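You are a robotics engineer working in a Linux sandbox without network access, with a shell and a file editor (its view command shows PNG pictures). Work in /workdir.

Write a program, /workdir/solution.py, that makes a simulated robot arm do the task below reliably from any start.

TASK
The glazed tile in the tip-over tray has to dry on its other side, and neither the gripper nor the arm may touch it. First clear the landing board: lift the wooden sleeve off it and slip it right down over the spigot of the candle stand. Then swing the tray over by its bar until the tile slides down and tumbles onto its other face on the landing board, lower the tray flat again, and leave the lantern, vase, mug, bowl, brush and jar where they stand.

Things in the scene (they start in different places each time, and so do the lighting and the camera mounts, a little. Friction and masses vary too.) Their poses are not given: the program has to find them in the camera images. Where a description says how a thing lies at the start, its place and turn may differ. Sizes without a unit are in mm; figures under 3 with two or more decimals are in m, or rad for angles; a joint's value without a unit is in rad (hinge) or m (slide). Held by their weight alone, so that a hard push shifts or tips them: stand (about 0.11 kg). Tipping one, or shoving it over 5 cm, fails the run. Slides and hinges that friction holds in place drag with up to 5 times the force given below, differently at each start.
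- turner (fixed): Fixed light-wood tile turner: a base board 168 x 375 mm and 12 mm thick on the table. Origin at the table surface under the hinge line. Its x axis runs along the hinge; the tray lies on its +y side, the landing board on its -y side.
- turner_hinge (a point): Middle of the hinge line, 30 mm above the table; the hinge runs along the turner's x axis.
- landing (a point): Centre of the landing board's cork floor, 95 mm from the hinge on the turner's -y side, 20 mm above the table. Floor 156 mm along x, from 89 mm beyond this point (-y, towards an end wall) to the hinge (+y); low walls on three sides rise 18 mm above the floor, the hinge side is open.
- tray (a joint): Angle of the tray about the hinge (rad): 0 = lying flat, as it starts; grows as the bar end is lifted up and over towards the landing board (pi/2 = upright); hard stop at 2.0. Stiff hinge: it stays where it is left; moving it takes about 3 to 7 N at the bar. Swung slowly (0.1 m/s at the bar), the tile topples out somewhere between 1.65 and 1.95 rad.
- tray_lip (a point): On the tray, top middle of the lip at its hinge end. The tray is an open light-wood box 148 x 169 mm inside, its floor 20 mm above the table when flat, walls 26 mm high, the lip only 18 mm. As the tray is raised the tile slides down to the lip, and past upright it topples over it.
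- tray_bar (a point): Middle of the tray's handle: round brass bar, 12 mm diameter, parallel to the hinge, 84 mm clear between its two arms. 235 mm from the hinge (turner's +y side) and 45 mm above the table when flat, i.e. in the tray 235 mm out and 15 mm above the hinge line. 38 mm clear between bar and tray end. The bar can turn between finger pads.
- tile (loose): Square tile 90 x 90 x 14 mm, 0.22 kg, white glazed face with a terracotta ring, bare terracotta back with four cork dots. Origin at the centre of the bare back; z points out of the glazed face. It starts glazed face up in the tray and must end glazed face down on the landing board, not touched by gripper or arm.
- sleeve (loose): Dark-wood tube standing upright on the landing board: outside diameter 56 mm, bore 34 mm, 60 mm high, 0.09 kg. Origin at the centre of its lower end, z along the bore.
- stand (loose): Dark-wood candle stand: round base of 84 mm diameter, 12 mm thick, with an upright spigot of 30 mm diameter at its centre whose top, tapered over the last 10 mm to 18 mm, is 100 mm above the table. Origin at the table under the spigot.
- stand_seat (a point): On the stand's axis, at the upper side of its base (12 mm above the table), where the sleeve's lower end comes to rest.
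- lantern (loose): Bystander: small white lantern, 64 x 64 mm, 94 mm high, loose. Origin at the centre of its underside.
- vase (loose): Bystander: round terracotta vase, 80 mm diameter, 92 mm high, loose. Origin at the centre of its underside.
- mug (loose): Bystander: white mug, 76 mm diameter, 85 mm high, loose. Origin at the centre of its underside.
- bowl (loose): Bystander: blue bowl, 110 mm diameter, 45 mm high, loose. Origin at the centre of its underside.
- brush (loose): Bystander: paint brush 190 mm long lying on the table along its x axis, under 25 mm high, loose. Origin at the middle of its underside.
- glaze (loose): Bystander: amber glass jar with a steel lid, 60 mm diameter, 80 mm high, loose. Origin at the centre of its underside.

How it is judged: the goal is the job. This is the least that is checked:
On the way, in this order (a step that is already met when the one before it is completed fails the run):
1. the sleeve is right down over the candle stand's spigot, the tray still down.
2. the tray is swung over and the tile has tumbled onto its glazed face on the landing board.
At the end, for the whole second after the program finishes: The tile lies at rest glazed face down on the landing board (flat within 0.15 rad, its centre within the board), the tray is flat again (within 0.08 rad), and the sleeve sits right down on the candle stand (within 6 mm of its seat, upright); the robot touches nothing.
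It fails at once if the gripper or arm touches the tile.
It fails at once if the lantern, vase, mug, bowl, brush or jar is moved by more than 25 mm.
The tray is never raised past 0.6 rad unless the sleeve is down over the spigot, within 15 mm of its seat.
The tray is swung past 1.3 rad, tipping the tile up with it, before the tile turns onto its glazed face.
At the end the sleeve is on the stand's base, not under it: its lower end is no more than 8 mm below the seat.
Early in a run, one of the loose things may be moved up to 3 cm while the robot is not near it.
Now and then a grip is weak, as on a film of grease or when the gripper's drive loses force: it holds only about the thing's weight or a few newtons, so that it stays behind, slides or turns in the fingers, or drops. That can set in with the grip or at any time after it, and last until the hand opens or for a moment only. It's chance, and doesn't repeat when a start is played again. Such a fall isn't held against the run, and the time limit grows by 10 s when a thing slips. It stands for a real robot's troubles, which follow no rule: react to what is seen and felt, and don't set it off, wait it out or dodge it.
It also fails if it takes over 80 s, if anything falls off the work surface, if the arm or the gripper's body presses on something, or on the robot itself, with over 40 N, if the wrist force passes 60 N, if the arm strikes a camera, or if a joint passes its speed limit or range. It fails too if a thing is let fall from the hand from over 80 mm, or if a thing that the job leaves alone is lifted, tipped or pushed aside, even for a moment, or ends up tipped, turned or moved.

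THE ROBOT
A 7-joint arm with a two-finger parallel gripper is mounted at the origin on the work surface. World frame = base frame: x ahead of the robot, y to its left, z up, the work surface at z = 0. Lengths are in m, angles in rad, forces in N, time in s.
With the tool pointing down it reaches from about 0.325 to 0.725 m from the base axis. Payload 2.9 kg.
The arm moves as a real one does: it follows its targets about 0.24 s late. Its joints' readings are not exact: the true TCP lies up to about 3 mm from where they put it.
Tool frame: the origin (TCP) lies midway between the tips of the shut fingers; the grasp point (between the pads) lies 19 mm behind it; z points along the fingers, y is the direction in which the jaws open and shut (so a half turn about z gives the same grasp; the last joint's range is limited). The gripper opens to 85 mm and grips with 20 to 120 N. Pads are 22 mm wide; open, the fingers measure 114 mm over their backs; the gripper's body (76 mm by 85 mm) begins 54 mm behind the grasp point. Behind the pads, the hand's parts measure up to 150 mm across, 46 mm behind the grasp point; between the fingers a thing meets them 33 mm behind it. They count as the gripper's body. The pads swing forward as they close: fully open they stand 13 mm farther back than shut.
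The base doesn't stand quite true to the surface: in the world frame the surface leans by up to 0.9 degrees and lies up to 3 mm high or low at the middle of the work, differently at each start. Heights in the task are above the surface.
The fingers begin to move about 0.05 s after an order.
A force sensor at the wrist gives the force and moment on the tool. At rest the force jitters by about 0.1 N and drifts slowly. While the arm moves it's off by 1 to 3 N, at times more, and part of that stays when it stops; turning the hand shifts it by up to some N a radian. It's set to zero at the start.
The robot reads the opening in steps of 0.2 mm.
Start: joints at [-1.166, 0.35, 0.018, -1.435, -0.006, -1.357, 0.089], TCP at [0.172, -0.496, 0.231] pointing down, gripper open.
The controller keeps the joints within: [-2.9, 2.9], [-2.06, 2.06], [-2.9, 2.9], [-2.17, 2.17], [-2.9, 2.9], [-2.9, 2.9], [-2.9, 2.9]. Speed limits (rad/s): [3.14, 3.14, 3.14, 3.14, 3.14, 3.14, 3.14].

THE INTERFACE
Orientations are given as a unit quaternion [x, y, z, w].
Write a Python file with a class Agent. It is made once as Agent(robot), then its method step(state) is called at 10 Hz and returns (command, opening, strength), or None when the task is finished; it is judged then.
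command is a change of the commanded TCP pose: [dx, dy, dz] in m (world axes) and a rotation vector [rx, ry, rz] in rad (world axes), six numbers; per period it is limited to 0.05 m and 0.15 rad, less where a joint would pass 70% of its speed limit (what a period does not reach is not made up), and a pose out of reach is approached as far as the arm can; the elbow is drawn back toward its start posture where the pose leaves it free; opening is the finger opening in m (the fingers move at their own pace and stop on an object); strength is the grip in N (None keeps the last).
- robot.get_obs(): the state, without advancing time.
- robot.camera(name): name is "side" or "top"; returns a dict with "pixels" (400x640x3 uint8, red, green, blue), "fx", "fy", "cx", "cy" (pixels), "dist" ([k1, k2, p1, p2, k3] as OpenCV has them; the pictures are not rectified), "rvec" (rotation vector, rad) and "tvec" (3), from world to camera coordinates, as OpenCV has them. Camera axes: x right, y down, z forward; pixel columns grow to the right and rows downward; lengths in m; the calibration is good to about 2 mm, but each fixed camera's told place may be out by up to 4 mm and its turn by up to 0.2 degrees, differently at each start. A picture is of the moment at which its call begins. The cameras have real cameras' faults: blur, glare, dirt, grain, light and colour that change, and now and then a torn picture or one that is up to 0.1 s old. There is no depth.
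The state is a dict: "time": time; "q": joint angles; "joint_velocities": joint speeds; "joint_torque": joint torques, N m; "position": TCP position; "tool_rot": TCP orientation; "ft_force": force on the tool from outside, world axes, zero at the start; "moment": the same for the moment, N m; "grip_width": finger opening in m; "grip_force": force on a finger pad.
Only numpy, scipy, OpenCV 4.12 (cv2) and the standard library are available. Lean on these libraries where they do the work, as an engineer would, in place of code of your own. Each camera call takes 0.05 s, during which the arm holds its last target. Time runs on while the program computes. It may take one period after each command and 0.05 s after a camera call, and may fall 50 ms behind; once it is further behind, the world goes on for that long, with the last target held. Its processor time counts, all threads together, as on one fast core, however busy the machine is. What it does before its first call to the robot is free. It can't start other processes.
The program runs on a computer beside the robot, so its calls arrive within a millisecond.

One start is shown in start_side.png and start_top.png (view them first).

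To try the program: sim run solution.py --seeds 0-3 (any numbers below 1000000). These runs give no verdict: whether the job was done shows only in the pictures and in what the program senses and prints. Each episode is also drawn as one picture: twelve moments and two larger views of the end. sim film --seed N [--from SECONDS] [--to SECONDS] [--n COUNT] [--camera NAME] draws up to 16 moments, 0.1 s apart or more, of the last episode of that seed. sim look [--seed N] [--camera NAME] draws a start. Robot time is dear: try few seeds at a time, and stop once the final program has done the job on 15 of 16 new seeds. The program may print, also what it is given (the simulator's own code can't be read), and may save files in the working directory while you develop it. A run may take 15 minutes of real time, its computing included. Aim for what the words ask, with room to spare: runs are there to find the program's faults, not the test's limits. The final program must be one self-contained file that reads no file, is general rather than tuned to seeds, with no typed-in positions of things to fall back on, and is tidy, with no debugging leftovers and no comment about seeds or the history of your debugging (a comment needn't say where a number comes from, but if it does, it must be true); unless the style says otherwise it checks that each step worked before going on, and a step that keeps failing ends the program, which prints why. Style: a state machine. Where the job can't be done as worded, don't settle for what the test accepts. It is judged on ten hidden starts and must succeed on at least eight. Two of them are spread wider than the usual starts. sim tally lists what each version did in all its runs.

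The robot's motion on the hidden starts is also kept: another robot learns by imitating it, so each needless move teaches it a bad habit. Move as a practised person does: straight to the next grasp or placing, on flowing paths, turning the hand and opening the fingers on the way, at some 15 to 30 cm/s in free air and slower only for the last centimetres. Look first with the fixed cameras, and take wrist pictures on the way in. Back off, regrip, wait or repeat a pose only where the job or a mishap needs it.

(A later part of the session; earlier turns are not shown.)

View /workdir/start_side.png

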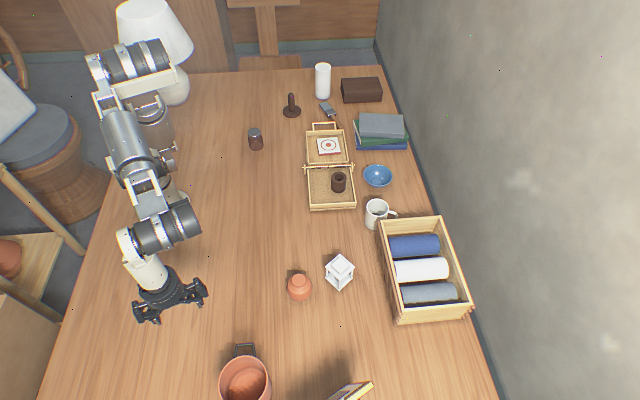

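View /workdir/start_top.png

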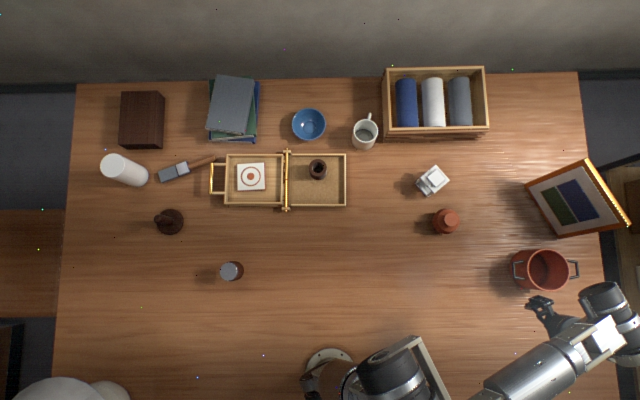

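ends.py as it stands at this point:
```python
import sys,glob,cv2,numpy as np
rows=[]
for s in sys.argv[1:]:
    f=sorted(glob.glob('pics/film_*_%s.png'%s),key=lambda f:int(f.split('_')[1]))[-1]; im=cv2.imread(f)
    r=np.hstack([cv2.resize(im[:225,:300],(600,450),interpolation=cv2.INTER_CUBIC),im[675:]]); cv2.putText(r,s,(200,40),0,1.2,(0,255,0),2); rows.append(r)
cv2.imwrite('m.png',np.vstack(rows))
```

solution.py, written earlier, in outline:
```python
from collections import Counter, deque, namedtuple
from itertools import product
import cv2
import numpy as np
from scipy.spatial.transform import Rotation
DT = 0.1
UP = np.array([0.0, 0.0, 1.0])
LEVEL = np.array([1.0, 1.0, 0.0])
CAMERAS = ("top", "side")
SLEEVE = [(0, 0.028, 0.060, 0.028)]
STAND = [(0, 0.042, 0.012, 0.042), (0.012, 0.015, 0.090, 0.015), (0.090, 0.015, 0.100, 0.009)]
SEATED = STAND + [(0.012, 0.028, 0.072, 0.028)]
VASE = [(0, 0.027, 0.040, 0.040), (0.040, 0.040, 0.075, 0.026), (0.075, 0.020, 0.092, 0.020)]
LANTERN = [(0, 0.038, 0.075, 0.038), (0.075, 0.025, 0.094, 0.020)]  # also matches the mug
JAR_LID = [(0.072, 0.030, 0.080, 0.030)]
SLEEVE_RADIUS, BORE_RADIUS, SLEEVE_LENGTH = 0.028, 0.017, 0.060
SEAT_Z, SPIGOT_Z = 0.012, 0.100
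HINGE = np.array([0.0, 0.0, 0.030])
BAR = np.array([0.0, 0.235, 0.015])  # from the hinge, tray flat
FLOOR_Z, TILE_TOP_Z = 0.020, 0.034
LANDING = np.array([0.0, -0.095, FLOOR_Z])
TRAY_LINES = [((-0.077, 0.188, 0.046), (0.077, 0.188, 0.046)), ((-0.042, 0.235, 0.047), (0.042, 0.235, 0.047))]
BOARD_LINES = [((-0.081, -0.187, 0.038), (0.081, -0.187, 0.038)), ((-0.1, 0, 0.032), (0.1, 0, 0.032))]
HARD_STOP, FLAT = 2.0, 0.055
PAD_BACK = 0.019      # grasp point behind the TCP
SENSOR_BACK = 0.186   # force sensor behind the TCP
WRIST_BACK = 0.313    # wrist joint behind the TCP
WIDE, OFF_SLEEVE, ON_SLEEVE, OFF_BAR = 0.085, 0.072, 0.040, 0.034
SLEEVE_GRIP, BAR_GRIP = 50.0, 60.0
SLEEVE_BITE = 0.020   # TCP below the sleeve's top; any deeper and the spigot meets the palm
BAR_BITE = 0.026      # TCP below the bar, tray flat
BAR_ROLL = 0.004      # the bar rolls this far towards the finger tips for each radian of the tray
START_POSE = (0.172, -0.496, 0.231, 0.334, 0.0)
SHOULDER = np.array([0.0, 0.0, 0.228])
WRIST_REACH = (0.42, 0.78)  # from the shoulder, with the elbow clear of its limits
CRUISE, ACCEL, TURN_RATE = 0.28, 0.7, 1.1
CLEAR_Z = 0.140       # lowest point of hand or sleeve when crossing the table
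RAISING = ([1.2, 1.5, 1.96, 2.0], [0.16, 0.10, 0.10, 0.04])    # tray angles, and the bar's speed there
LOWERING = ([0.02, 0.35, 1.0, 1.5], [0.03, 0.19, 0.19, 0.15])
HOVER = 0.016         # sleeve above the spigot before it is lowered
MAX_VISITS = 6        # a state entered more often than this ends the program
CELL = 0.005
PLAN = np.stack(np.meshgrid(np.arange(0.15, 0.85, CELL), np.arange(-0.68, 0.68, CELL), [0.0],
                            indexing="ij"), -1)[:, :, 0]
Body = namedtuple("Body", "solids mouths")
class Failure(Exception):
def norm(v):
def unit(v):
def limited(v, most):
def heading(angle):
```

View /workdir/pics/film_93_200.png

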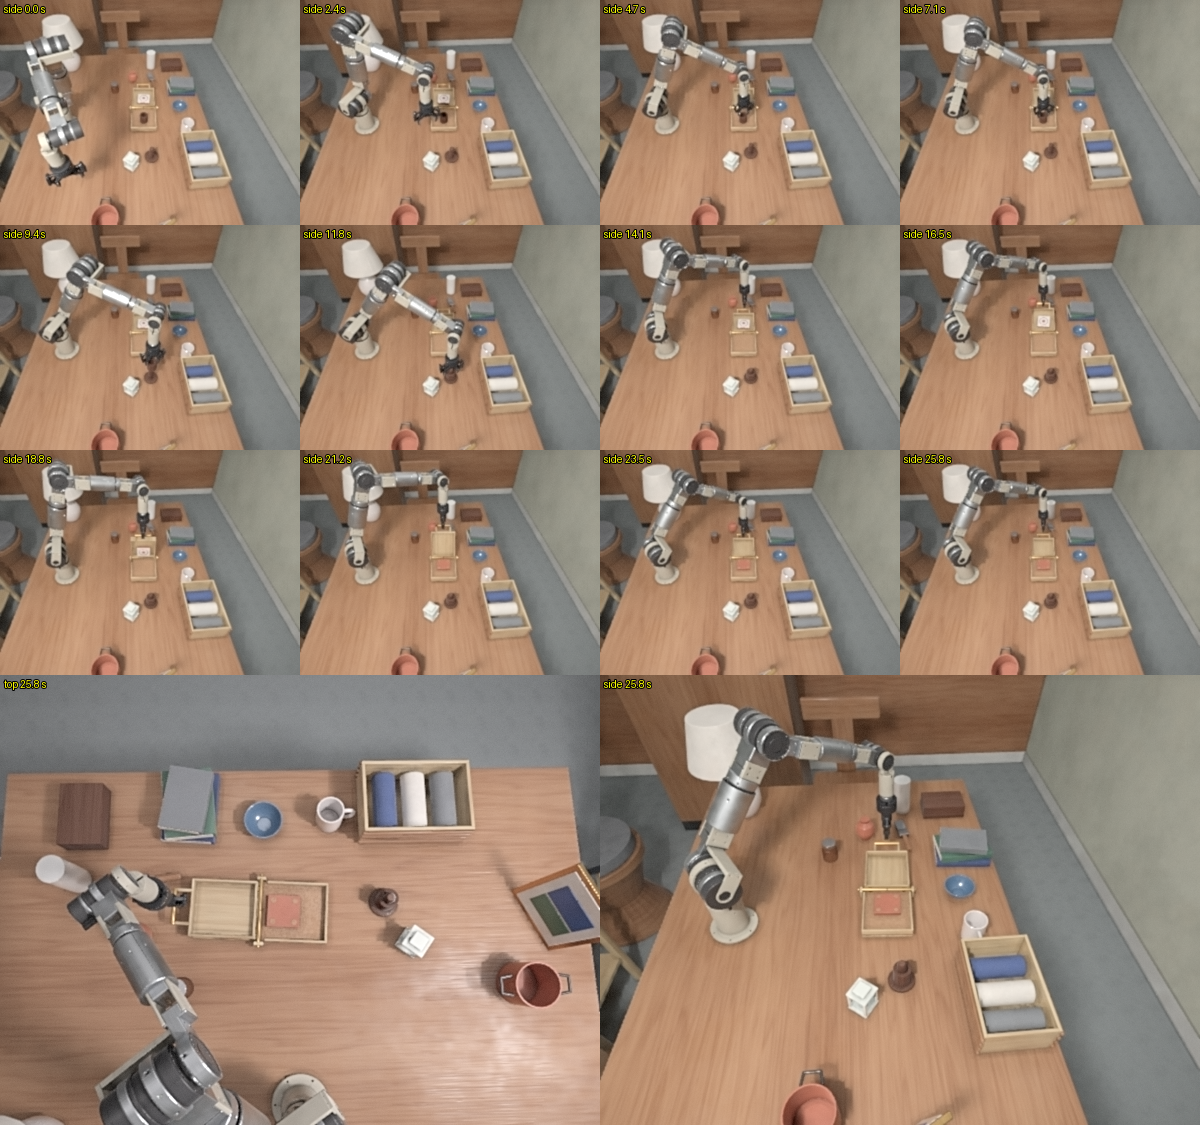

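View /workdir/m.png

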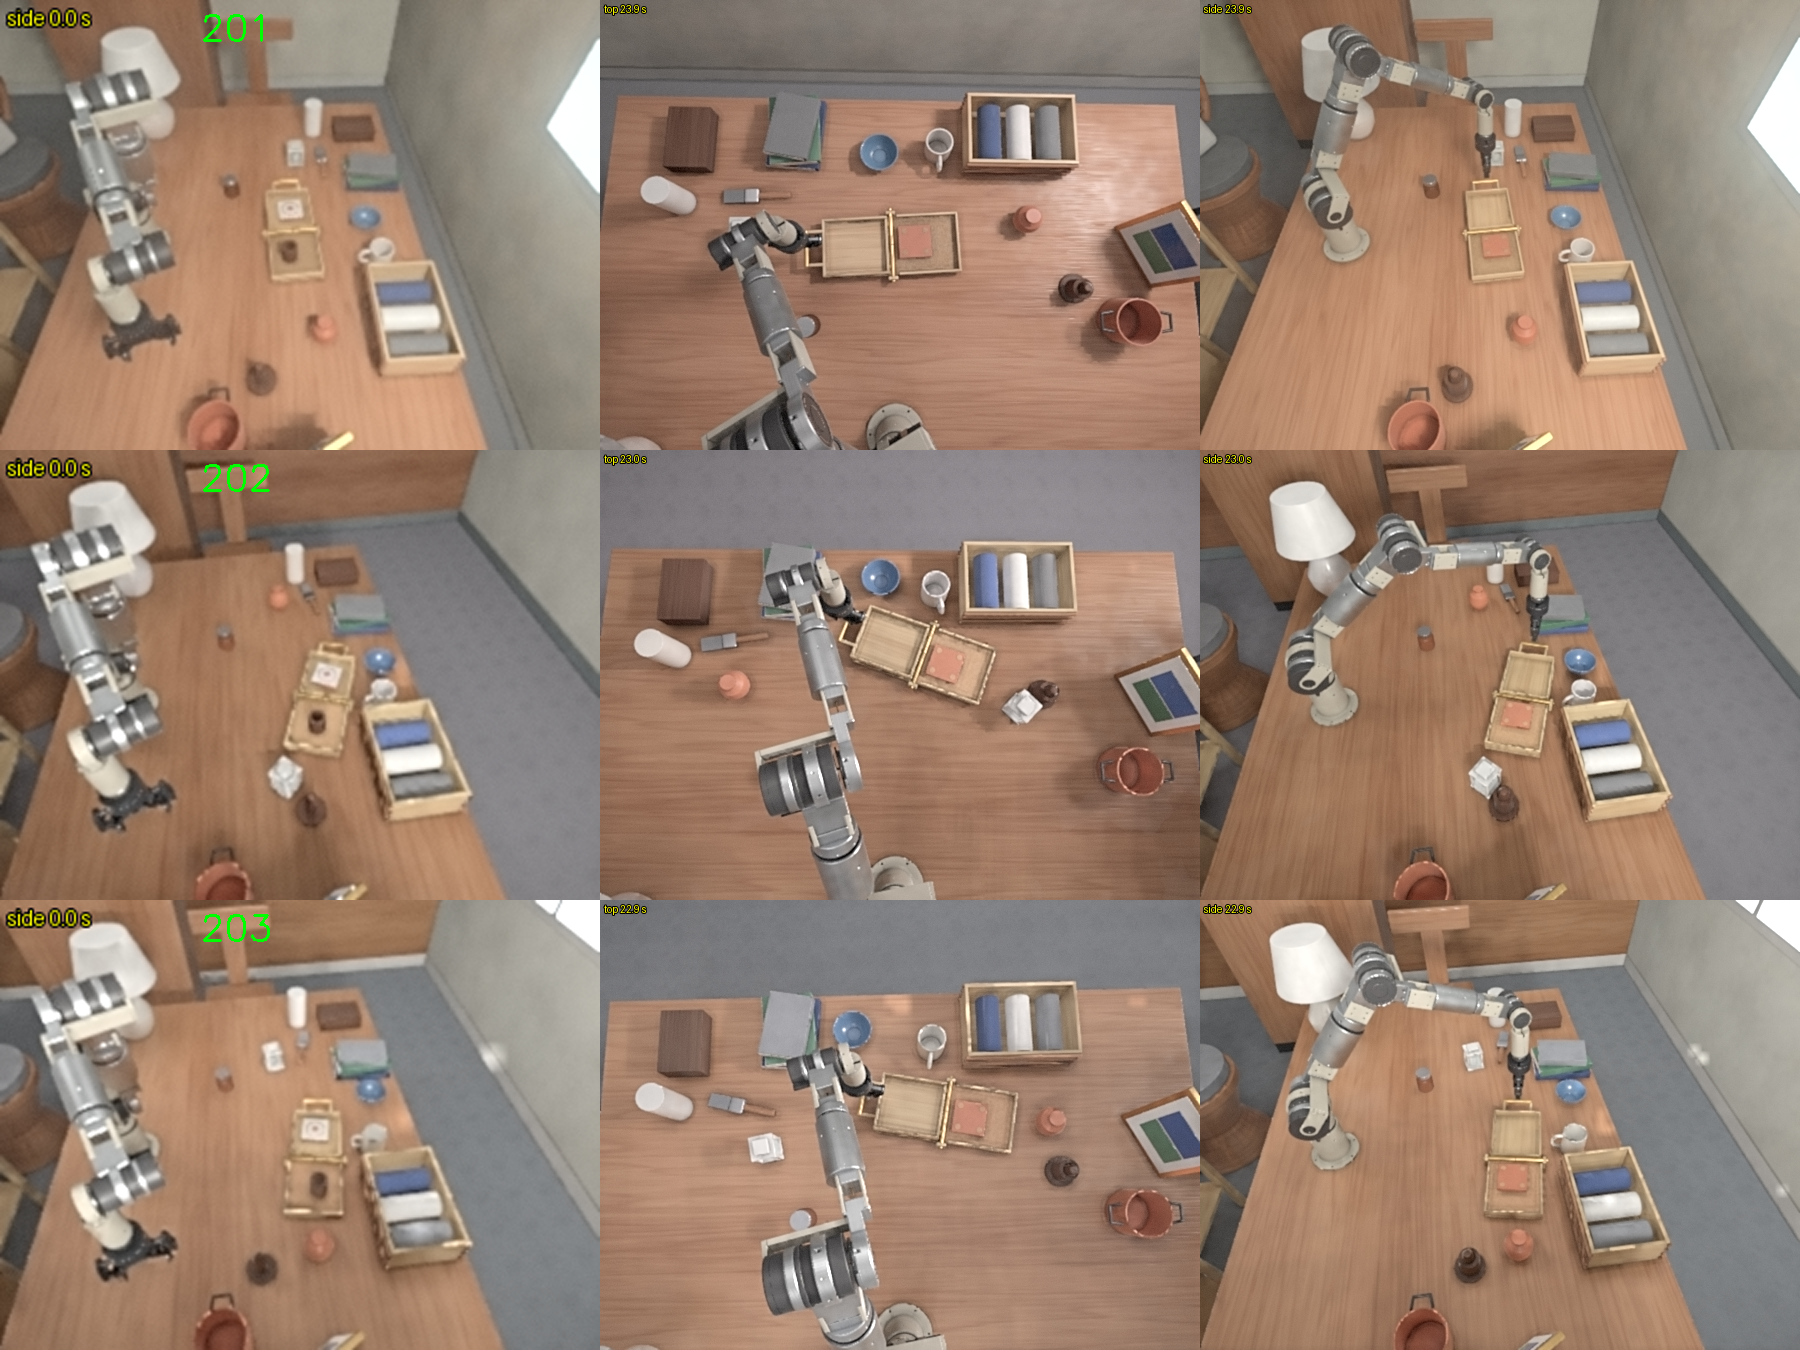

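```bash
cd /workdir && cat > brief.sh <<'EOF'
sim run solution.py --seeds $1 | tr '\n' ' ' | sed -E 's/ +/ /g; s/seed ([0-9]+):/\n\1:/g; s/\(forces smoothed[^)]*\)//g; s/seed [0-9]+ drawn.*//'; echo
EOF
bash brief.sh 204-207; python3 ends.py 204 205 206 207
```

View /workdir/m.png

```text

204: ran (23.11 s, 0.16 s of it while the program computed) peaks : {'wrist_N': 17.14, 'joint_speed': 0.28} printed: 0.0 s survey 0.0 s pick sleeve 3.8 s carry sleeve 5.8 s thread sleeve 8.6 s grip bar 12.9 s swing tray 16.9 s lower tray 20.8 s inspect 21.7 s done 
205: ran (24.07 s, 0.12 s of it while the program computed) peaks : {'wrist_N': 12.52, 'joint_speed': 0.26} printed: 0.0 s survey 0.0 s pick sleeve 3.8 s carry sleeve 6.3 s thread sleeve 9.2 s grip bar 13.8 s swing tray 17.8 s lower tray 21.8 s inspect 22.7 s done 
206: ran (23.27 s, 0.12 s of it while the program computed) peaks : {'wrist_N': 18.06, 'joint_speed': 0.26} printed: 0.0 s survey 0.0 s pick sleeve 3.7 s carry sleeve 6.0 s thread sleeve 8.7 s grip bar 13.1 s swing tray 17.1 s lower tray 21.0 s inspect 21.9 s done 
207: ran (21.94 s, 0.09 s of it while the program computed) peaks : {'wrist_N': 20.87, 'joint_speed': 0.25} printed: 0.0 s survey 0.0 s pick sleeve 3.3 s carry sleeve 5.2 s thread sleeve 7.8 s grip bar 11.9 s swing tray 15.9 s lower tray 19.6 s inspect 20.5 s done
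```

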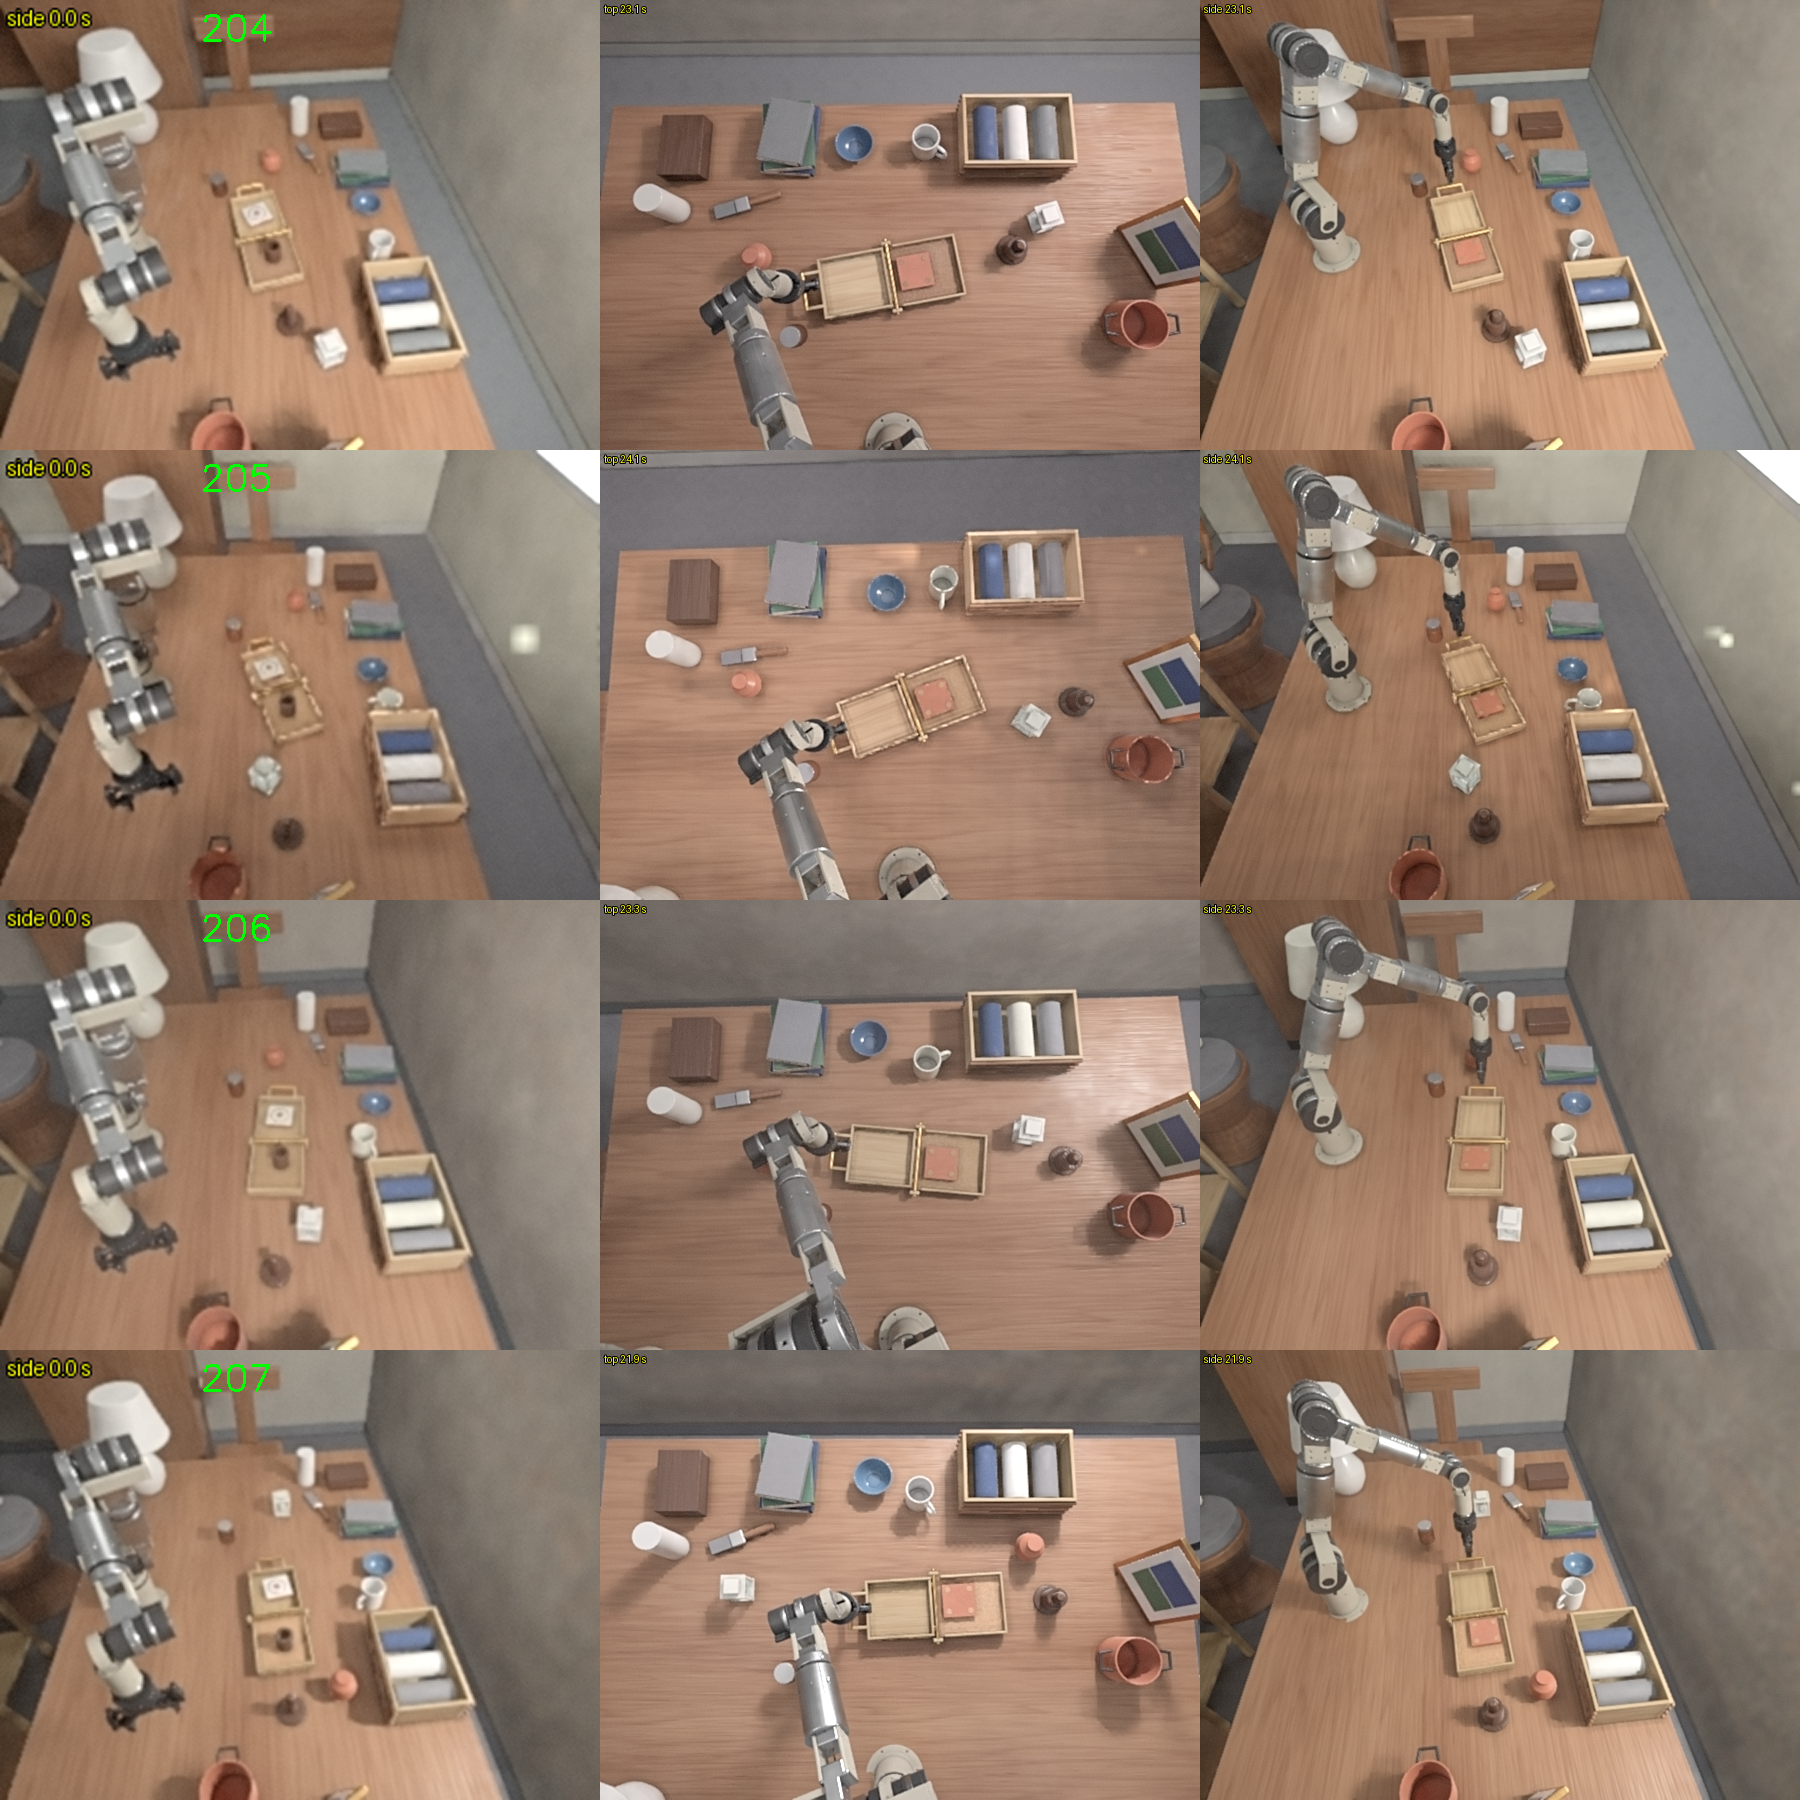

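```bash
cd /workdir && bash brief.sh 208-211; python3 ends.py 208 209 210 211
cat > t11.py <<'EOF'
import pickle,glob,numpy as np,cv2
from solution import *
ims=[]
for f in sorted(glob.glob('data/r*.pkl')):
    d=pickle.load(open(f,'rb'))
    if 'done' not in d['txt'][-1]: continue
    t,n,c=d['pics'][-2]; v=View(n,[c],d['bias'][n]); o,y=d['tur']
    g=np.stack(np.meshgrid(np.arange(-.1,.1,.001),np.arange(.04,-.2,-.001),[.034],indexing='ij'),-1)[:,:,0]
    im=sample(c['pixels'],v.project(g@turned('z',y).T+o)); im[::6,40]=(0,255,0); ims.append(im)
ims=ims[:30]
cv2.imwrite('m2.png',np.vstack([np.hstack(ims[i:i+6]) for i in range(0,30,6)])[...,::-1])
EOF
python3 t11.py
```

View /workdir/m.png

View /workdir/m2.png

```text

208: ran (23.83 s, 0.28 s of it while the program computed) peaks : {'wrist_N': 23.29, 'joint_speed': 0.38} printed: 0.0 s survey 0.0 s pick sleeve 4.1 s carry sleeve 7.4 s thread sleeve 9.9 s grip bar 13.9 s swing tray 17.9 s lower tray 21.5 s inspect 22.4 s done 
209: ran (22.6 s, 0.15 s of it while the program computed) peaks : {'wrist_N': 17.42, 'joint_speed': 0.4} printed: 0.0 s survey 0.0 s pick sleeve 3.7 s carry sleeve 5.5 s thread sleeve 8.1 s grip bar 12.4 s swing tray 16.4 s lower tray 20.3 s inspect 21.2 s done 
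210: ran (25.61 s, 0.31 s of it while the program computed) peaks : {'wrist_N': 20.44, 'joint_speed': 0.62} printed: 0.0 s survey 0.0 s pick sleeve 4.4 s carry sleeve the sleeve slipped out of the fingers 5.1 s find sleeve 5.5 s pick sleeve 7.2 s carry sleeve 8.9 s thread sleeve 11.3 s grip bar 15.5 s swing tray 19.5 s lower tray 23.3 s inspect 24.2 s done 
211: ran (23.1 s, 0.15 s of it while the program computed) peaks : {'wrist_N': 23.17, 'joint_speed': 0.25} printed: 0.0 s survey 0.0 s pick sleeve 4.2 s carry sleeve 6.2 s thread sleeve 8.8 s grip bar 13.1 s swing tray 17.1 s lower tray 20.8 s inspect 21.7 s done
```

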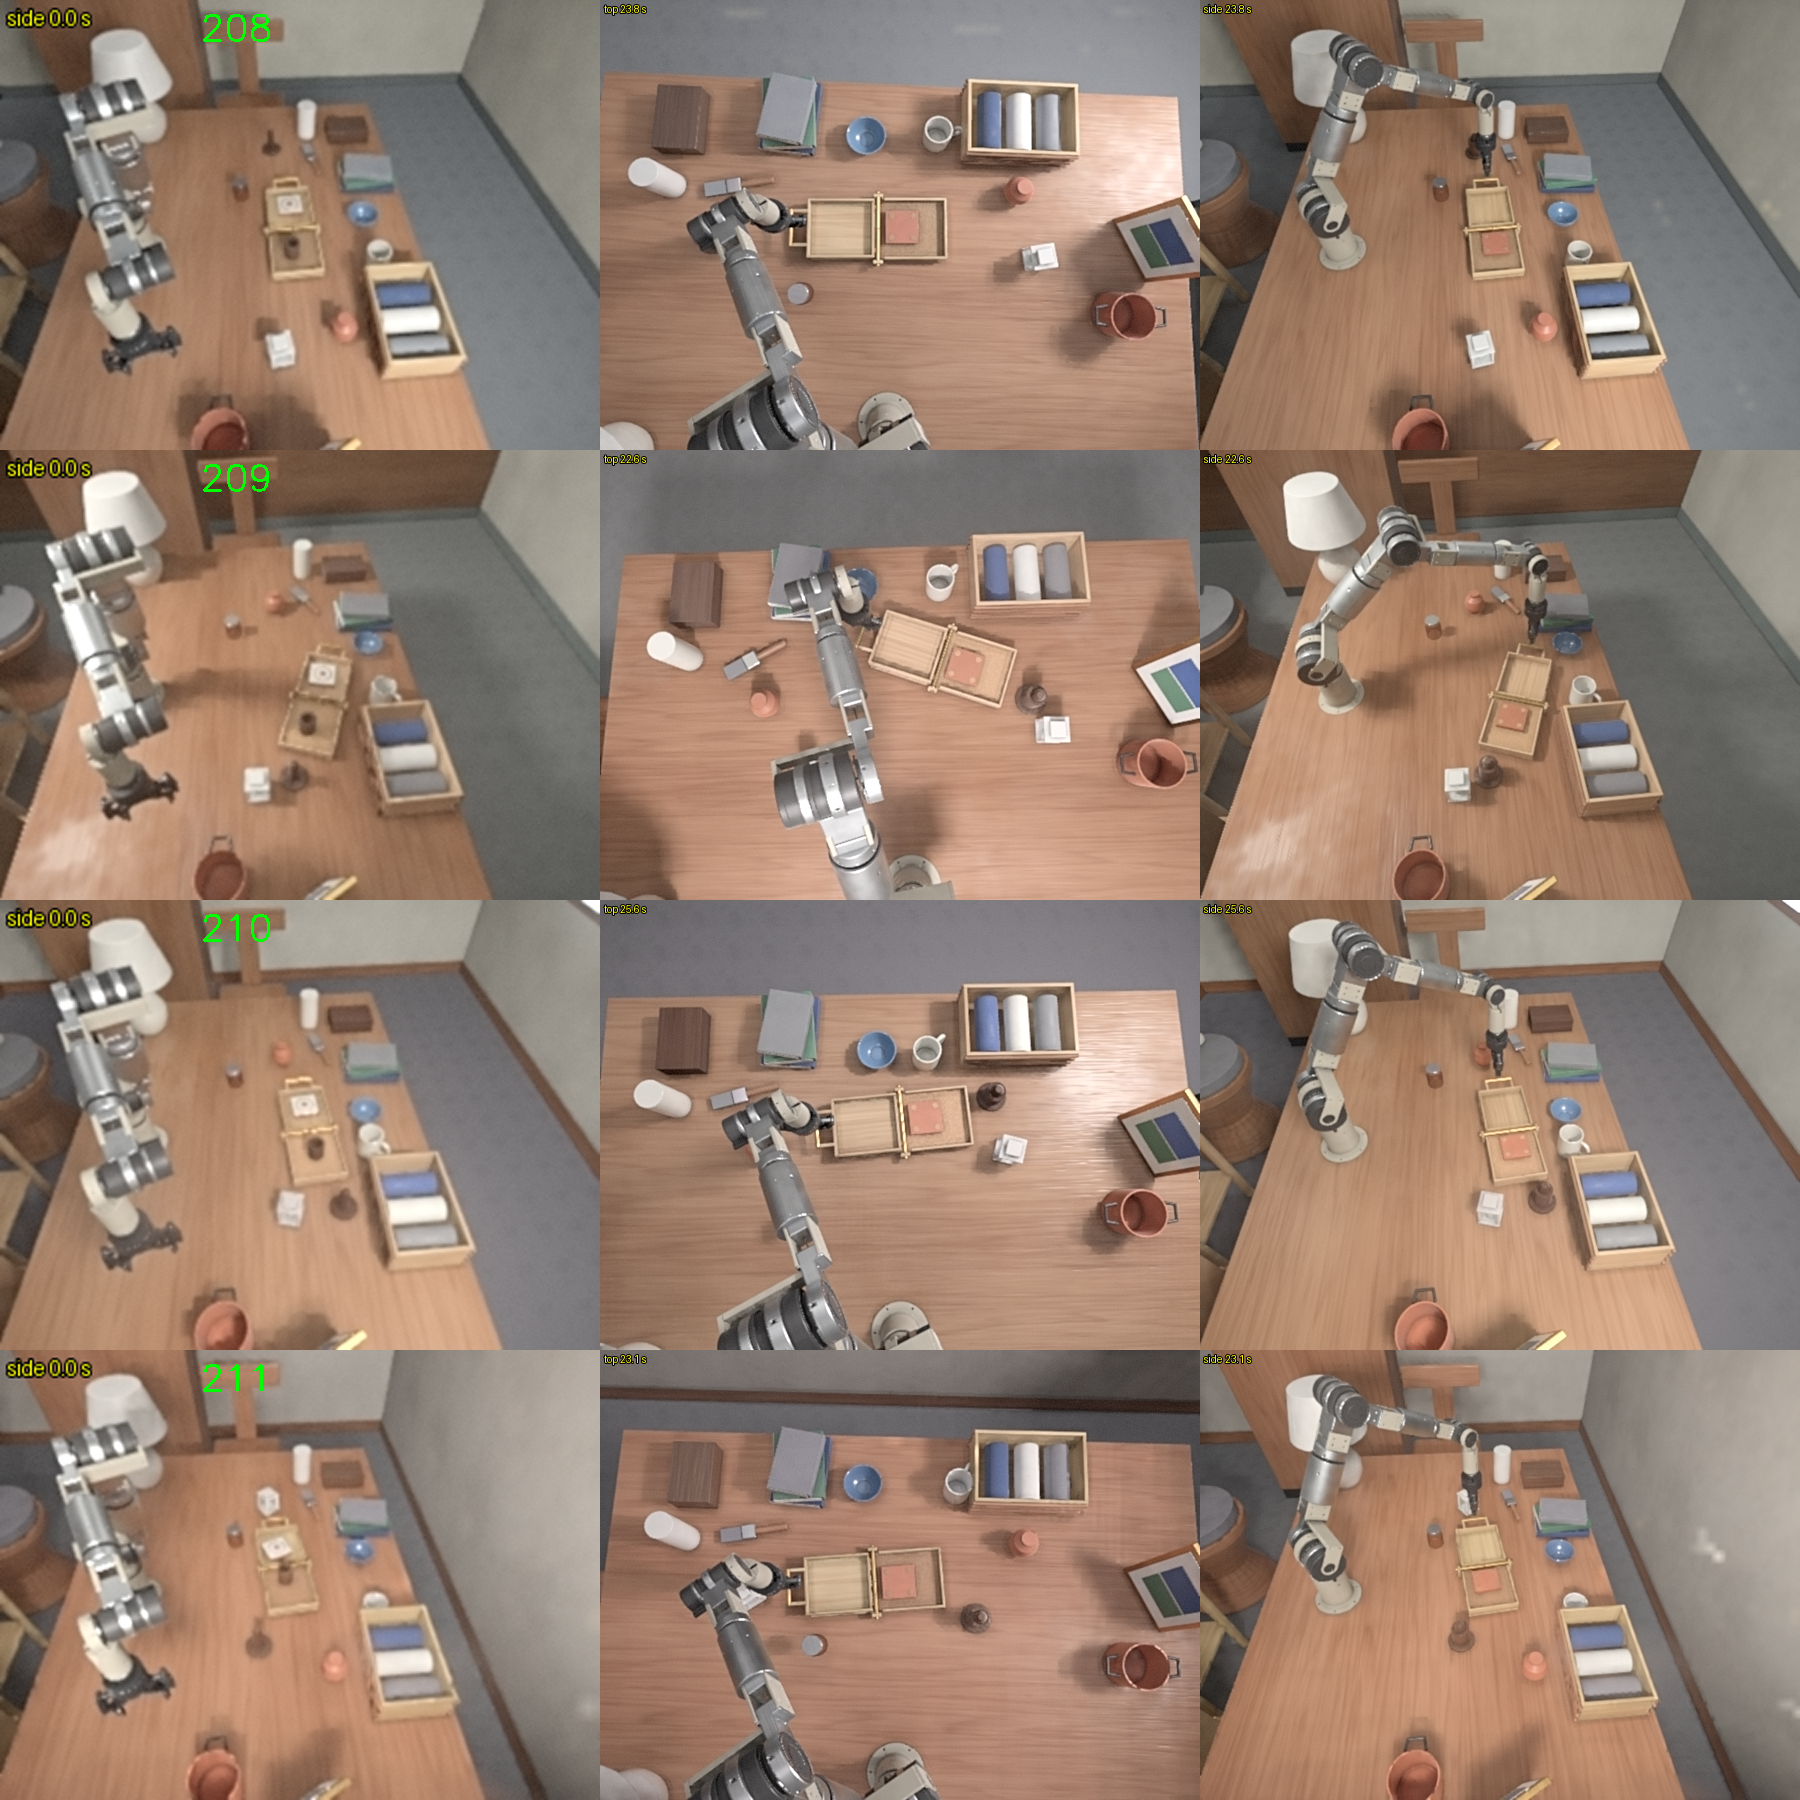

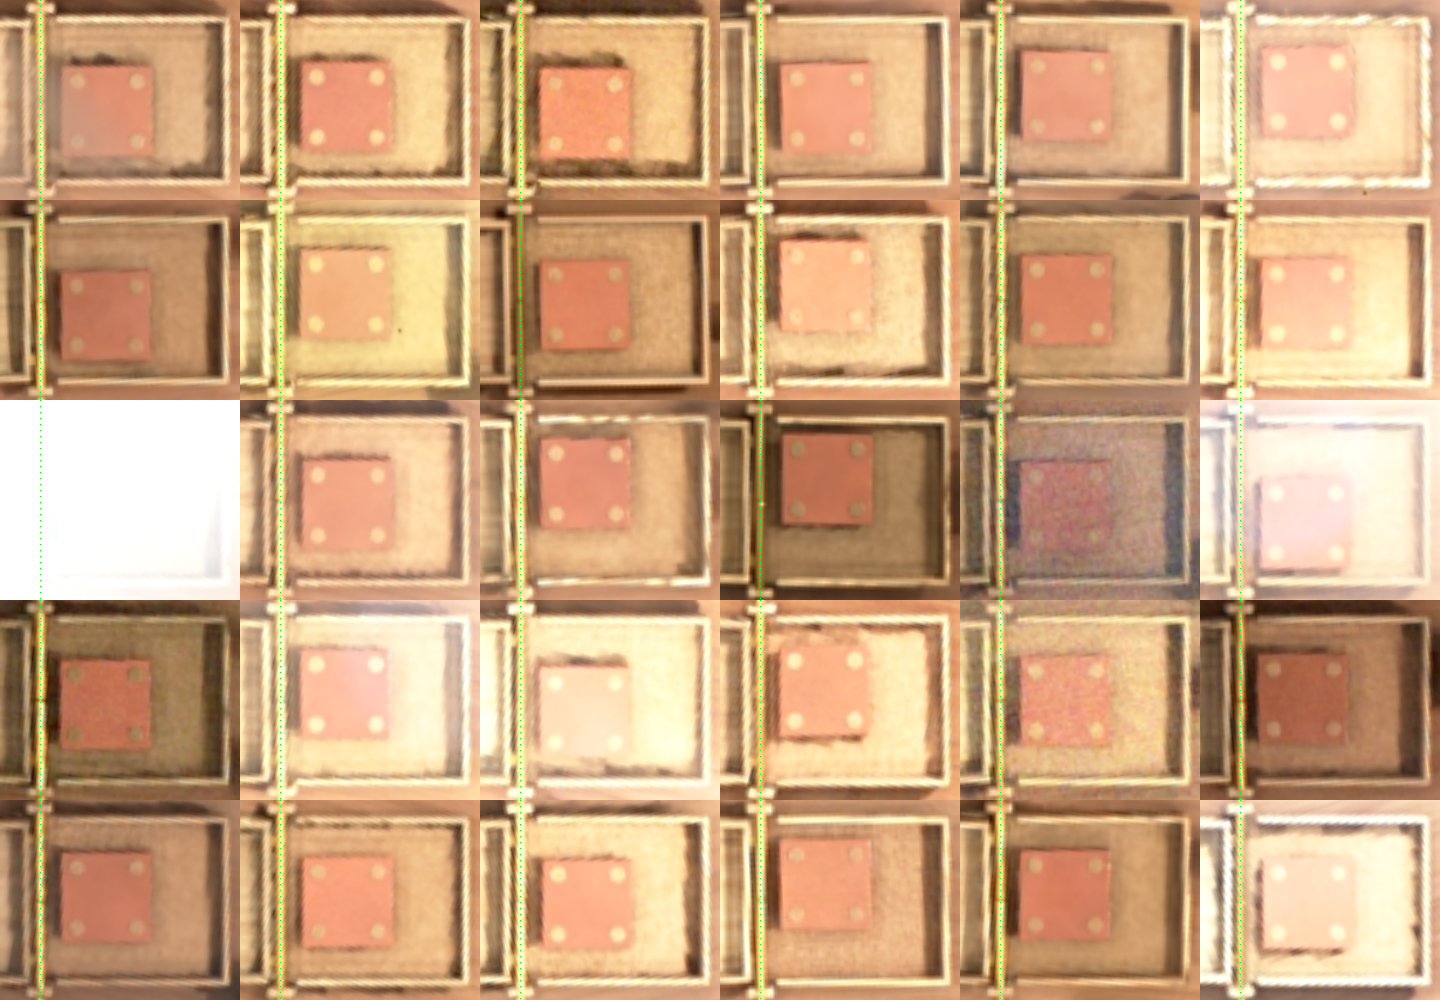

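```bash
cd /workdir && bash brief.sh 212-215; python3 ends.py 212 213 214 215; sim tally | tail -3
```

View /workdir/m.png

```text

212: ran (24.7 s, 0.15 s of it while the program computed) peaks : {'wrist_N': 23.27, 'joint_speed': 0.37} printed: 0.0 s survey 0.0 s pick sleeve 4.4 s carry sleeve 7.5 s thread sleeve 10.3 s grip bar 14.6 s swing tray 18.6 s lower tray 22.4 s inspect 23.3 s done 
213: ran (23.55 s, 0.1 s of it while the program computed) peaks : {'wrist_N': 19.28, 'joint_speed': 0.22} printed: 0.0 s survey 0.0 s pick sleeve 4.0 s carry sleeve 6.3 s thread sleeve 9.2 s grip bar 13.4 s swing tray 17.4 s lower tray 21.2 s inspect 22.1 s done 
214: ran (23.32 s, 0.17 s of it while the program computed) peaks : {'wrist_N': 21.15, 'joint_speed': 0.38} printed: 0.0 s survey 0.0 s pick sleeve 4.1 s carry sleeve 7.1 s thread sleeve 9.5 s grip bar 13.1 s swing tray 17.1 s lower tray 21.0 s inspect 21.9 s done 
215: ran (23.22 s, 0.07 s of it while the program computed) peaks : {'wrist_N': 15.86, 'joint_speed': 0.23} printed: 0.0 s survey 0.0 s pick sleeve 4.0 s carry sleeve 6.4 s thread sleeve 8.8 s grip bar 13.1 s swing tray 17.1 s lower tray 20.9 s inspect 21.8 s done 
version 21, dev.py: 2 runs, on seeds 120-121; peak wrist force 28 N, highest fall 24 mm, largest shift of a thing to be left alone 0 mm
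version 22, dev.py: 3 runs, on seeds 120-122; peak wrist force 33 N, highest fall 22 mm, largest shift of a thing to be left alone 0 mm
version 23, solution.py as it stands: 16 runs, on seeds 200-215; peak wrist force 23 N, highest fall 30 mm, largest shift of a thing to be left alone 0 mm
```

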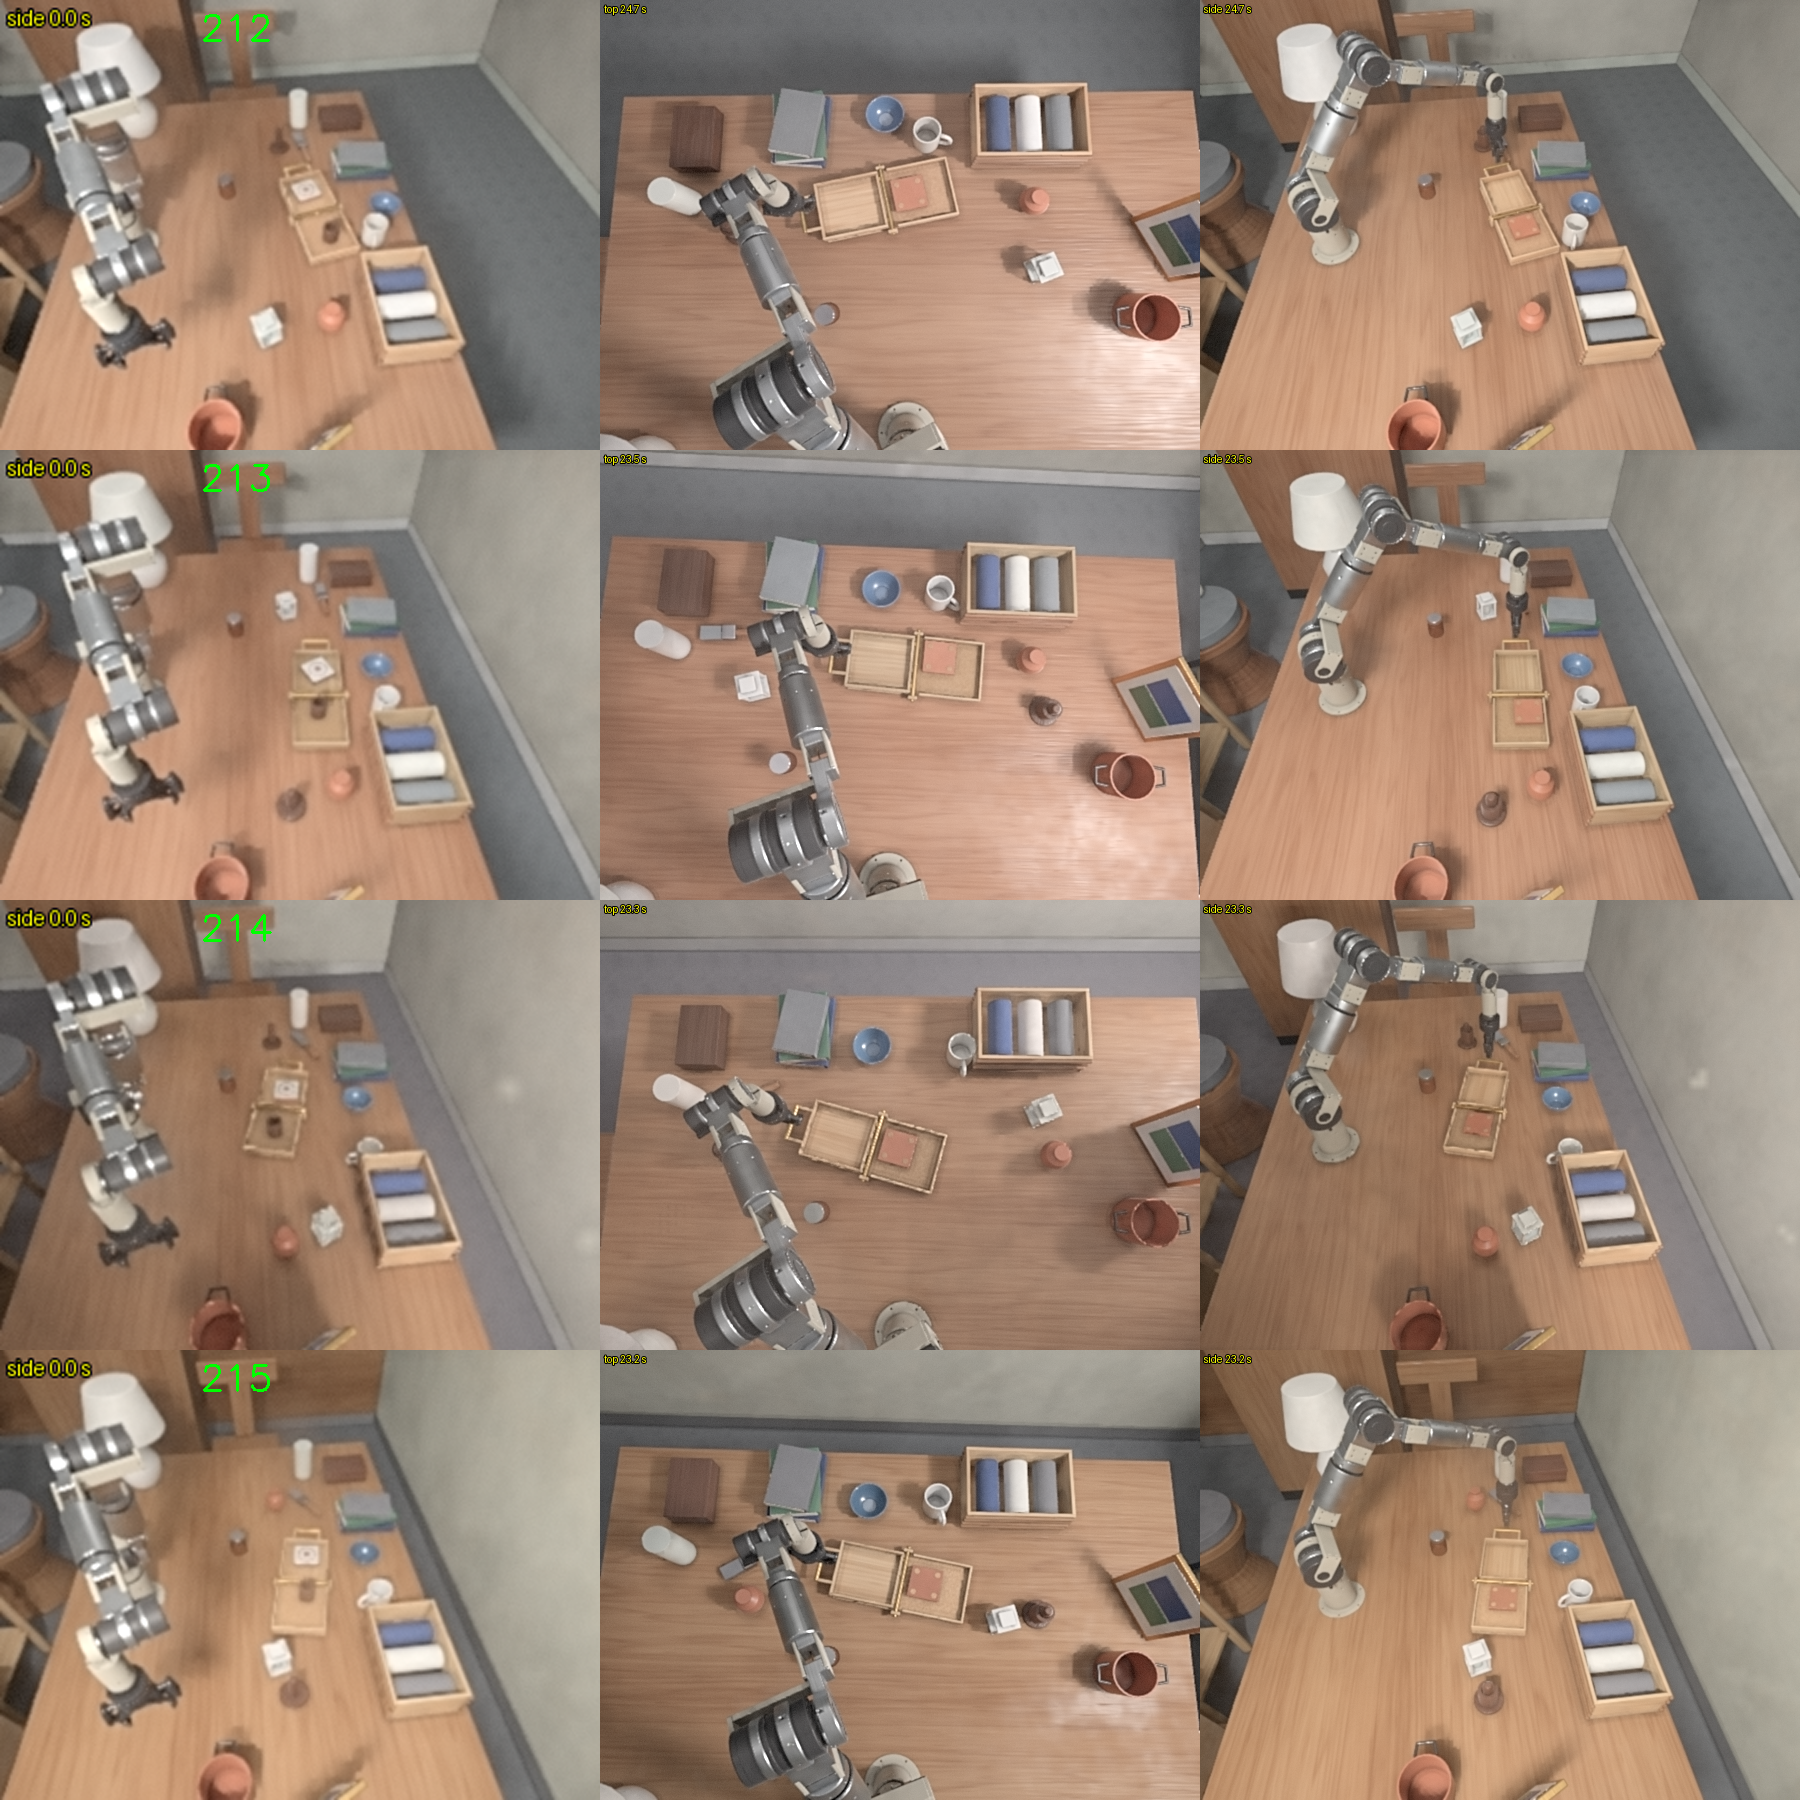

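```bash
cd /workdir && for s in 208 212; do sim film --seed $s --from 17 --to 19 --n 2 --camera side; done; ls -t pics | head -2; python3 - <<'EOF'
import glob,os,cv2,numpy as np
f=sorted(glob.glob('/workdir/pics/*'),key=os.path.getmtime)[-2:]
cv2.imwrite('/workdir/m.png',np.vstack([cv2.imread(x) for x in f]))
EOF
grep -nE "seed|debug|open\(|pickle" solution.py
```

View /workdir/m.png

```text
picture: /workdir/pics/part_2_208.png
picture: /workdir/pics/part_3_212.png
part_3_212.png
part_2_208.png
```

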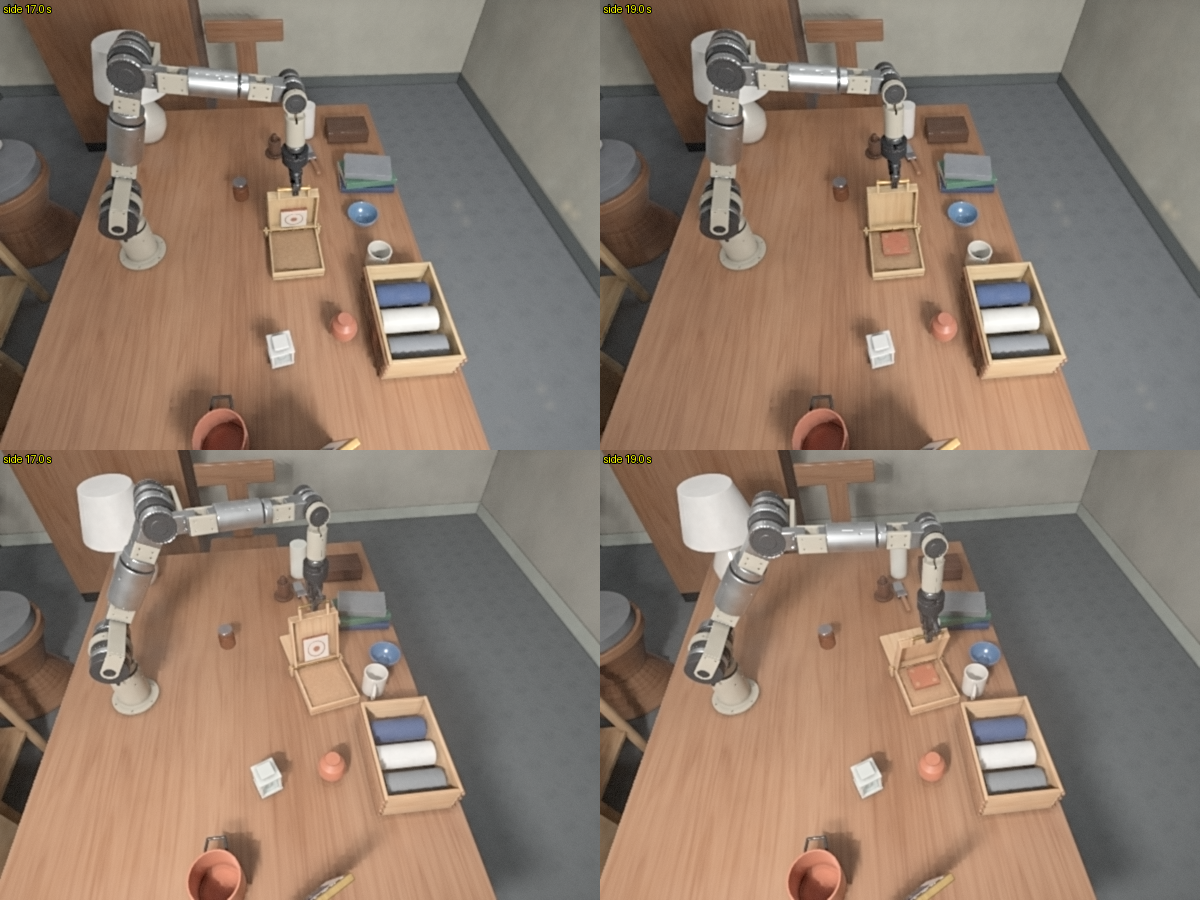

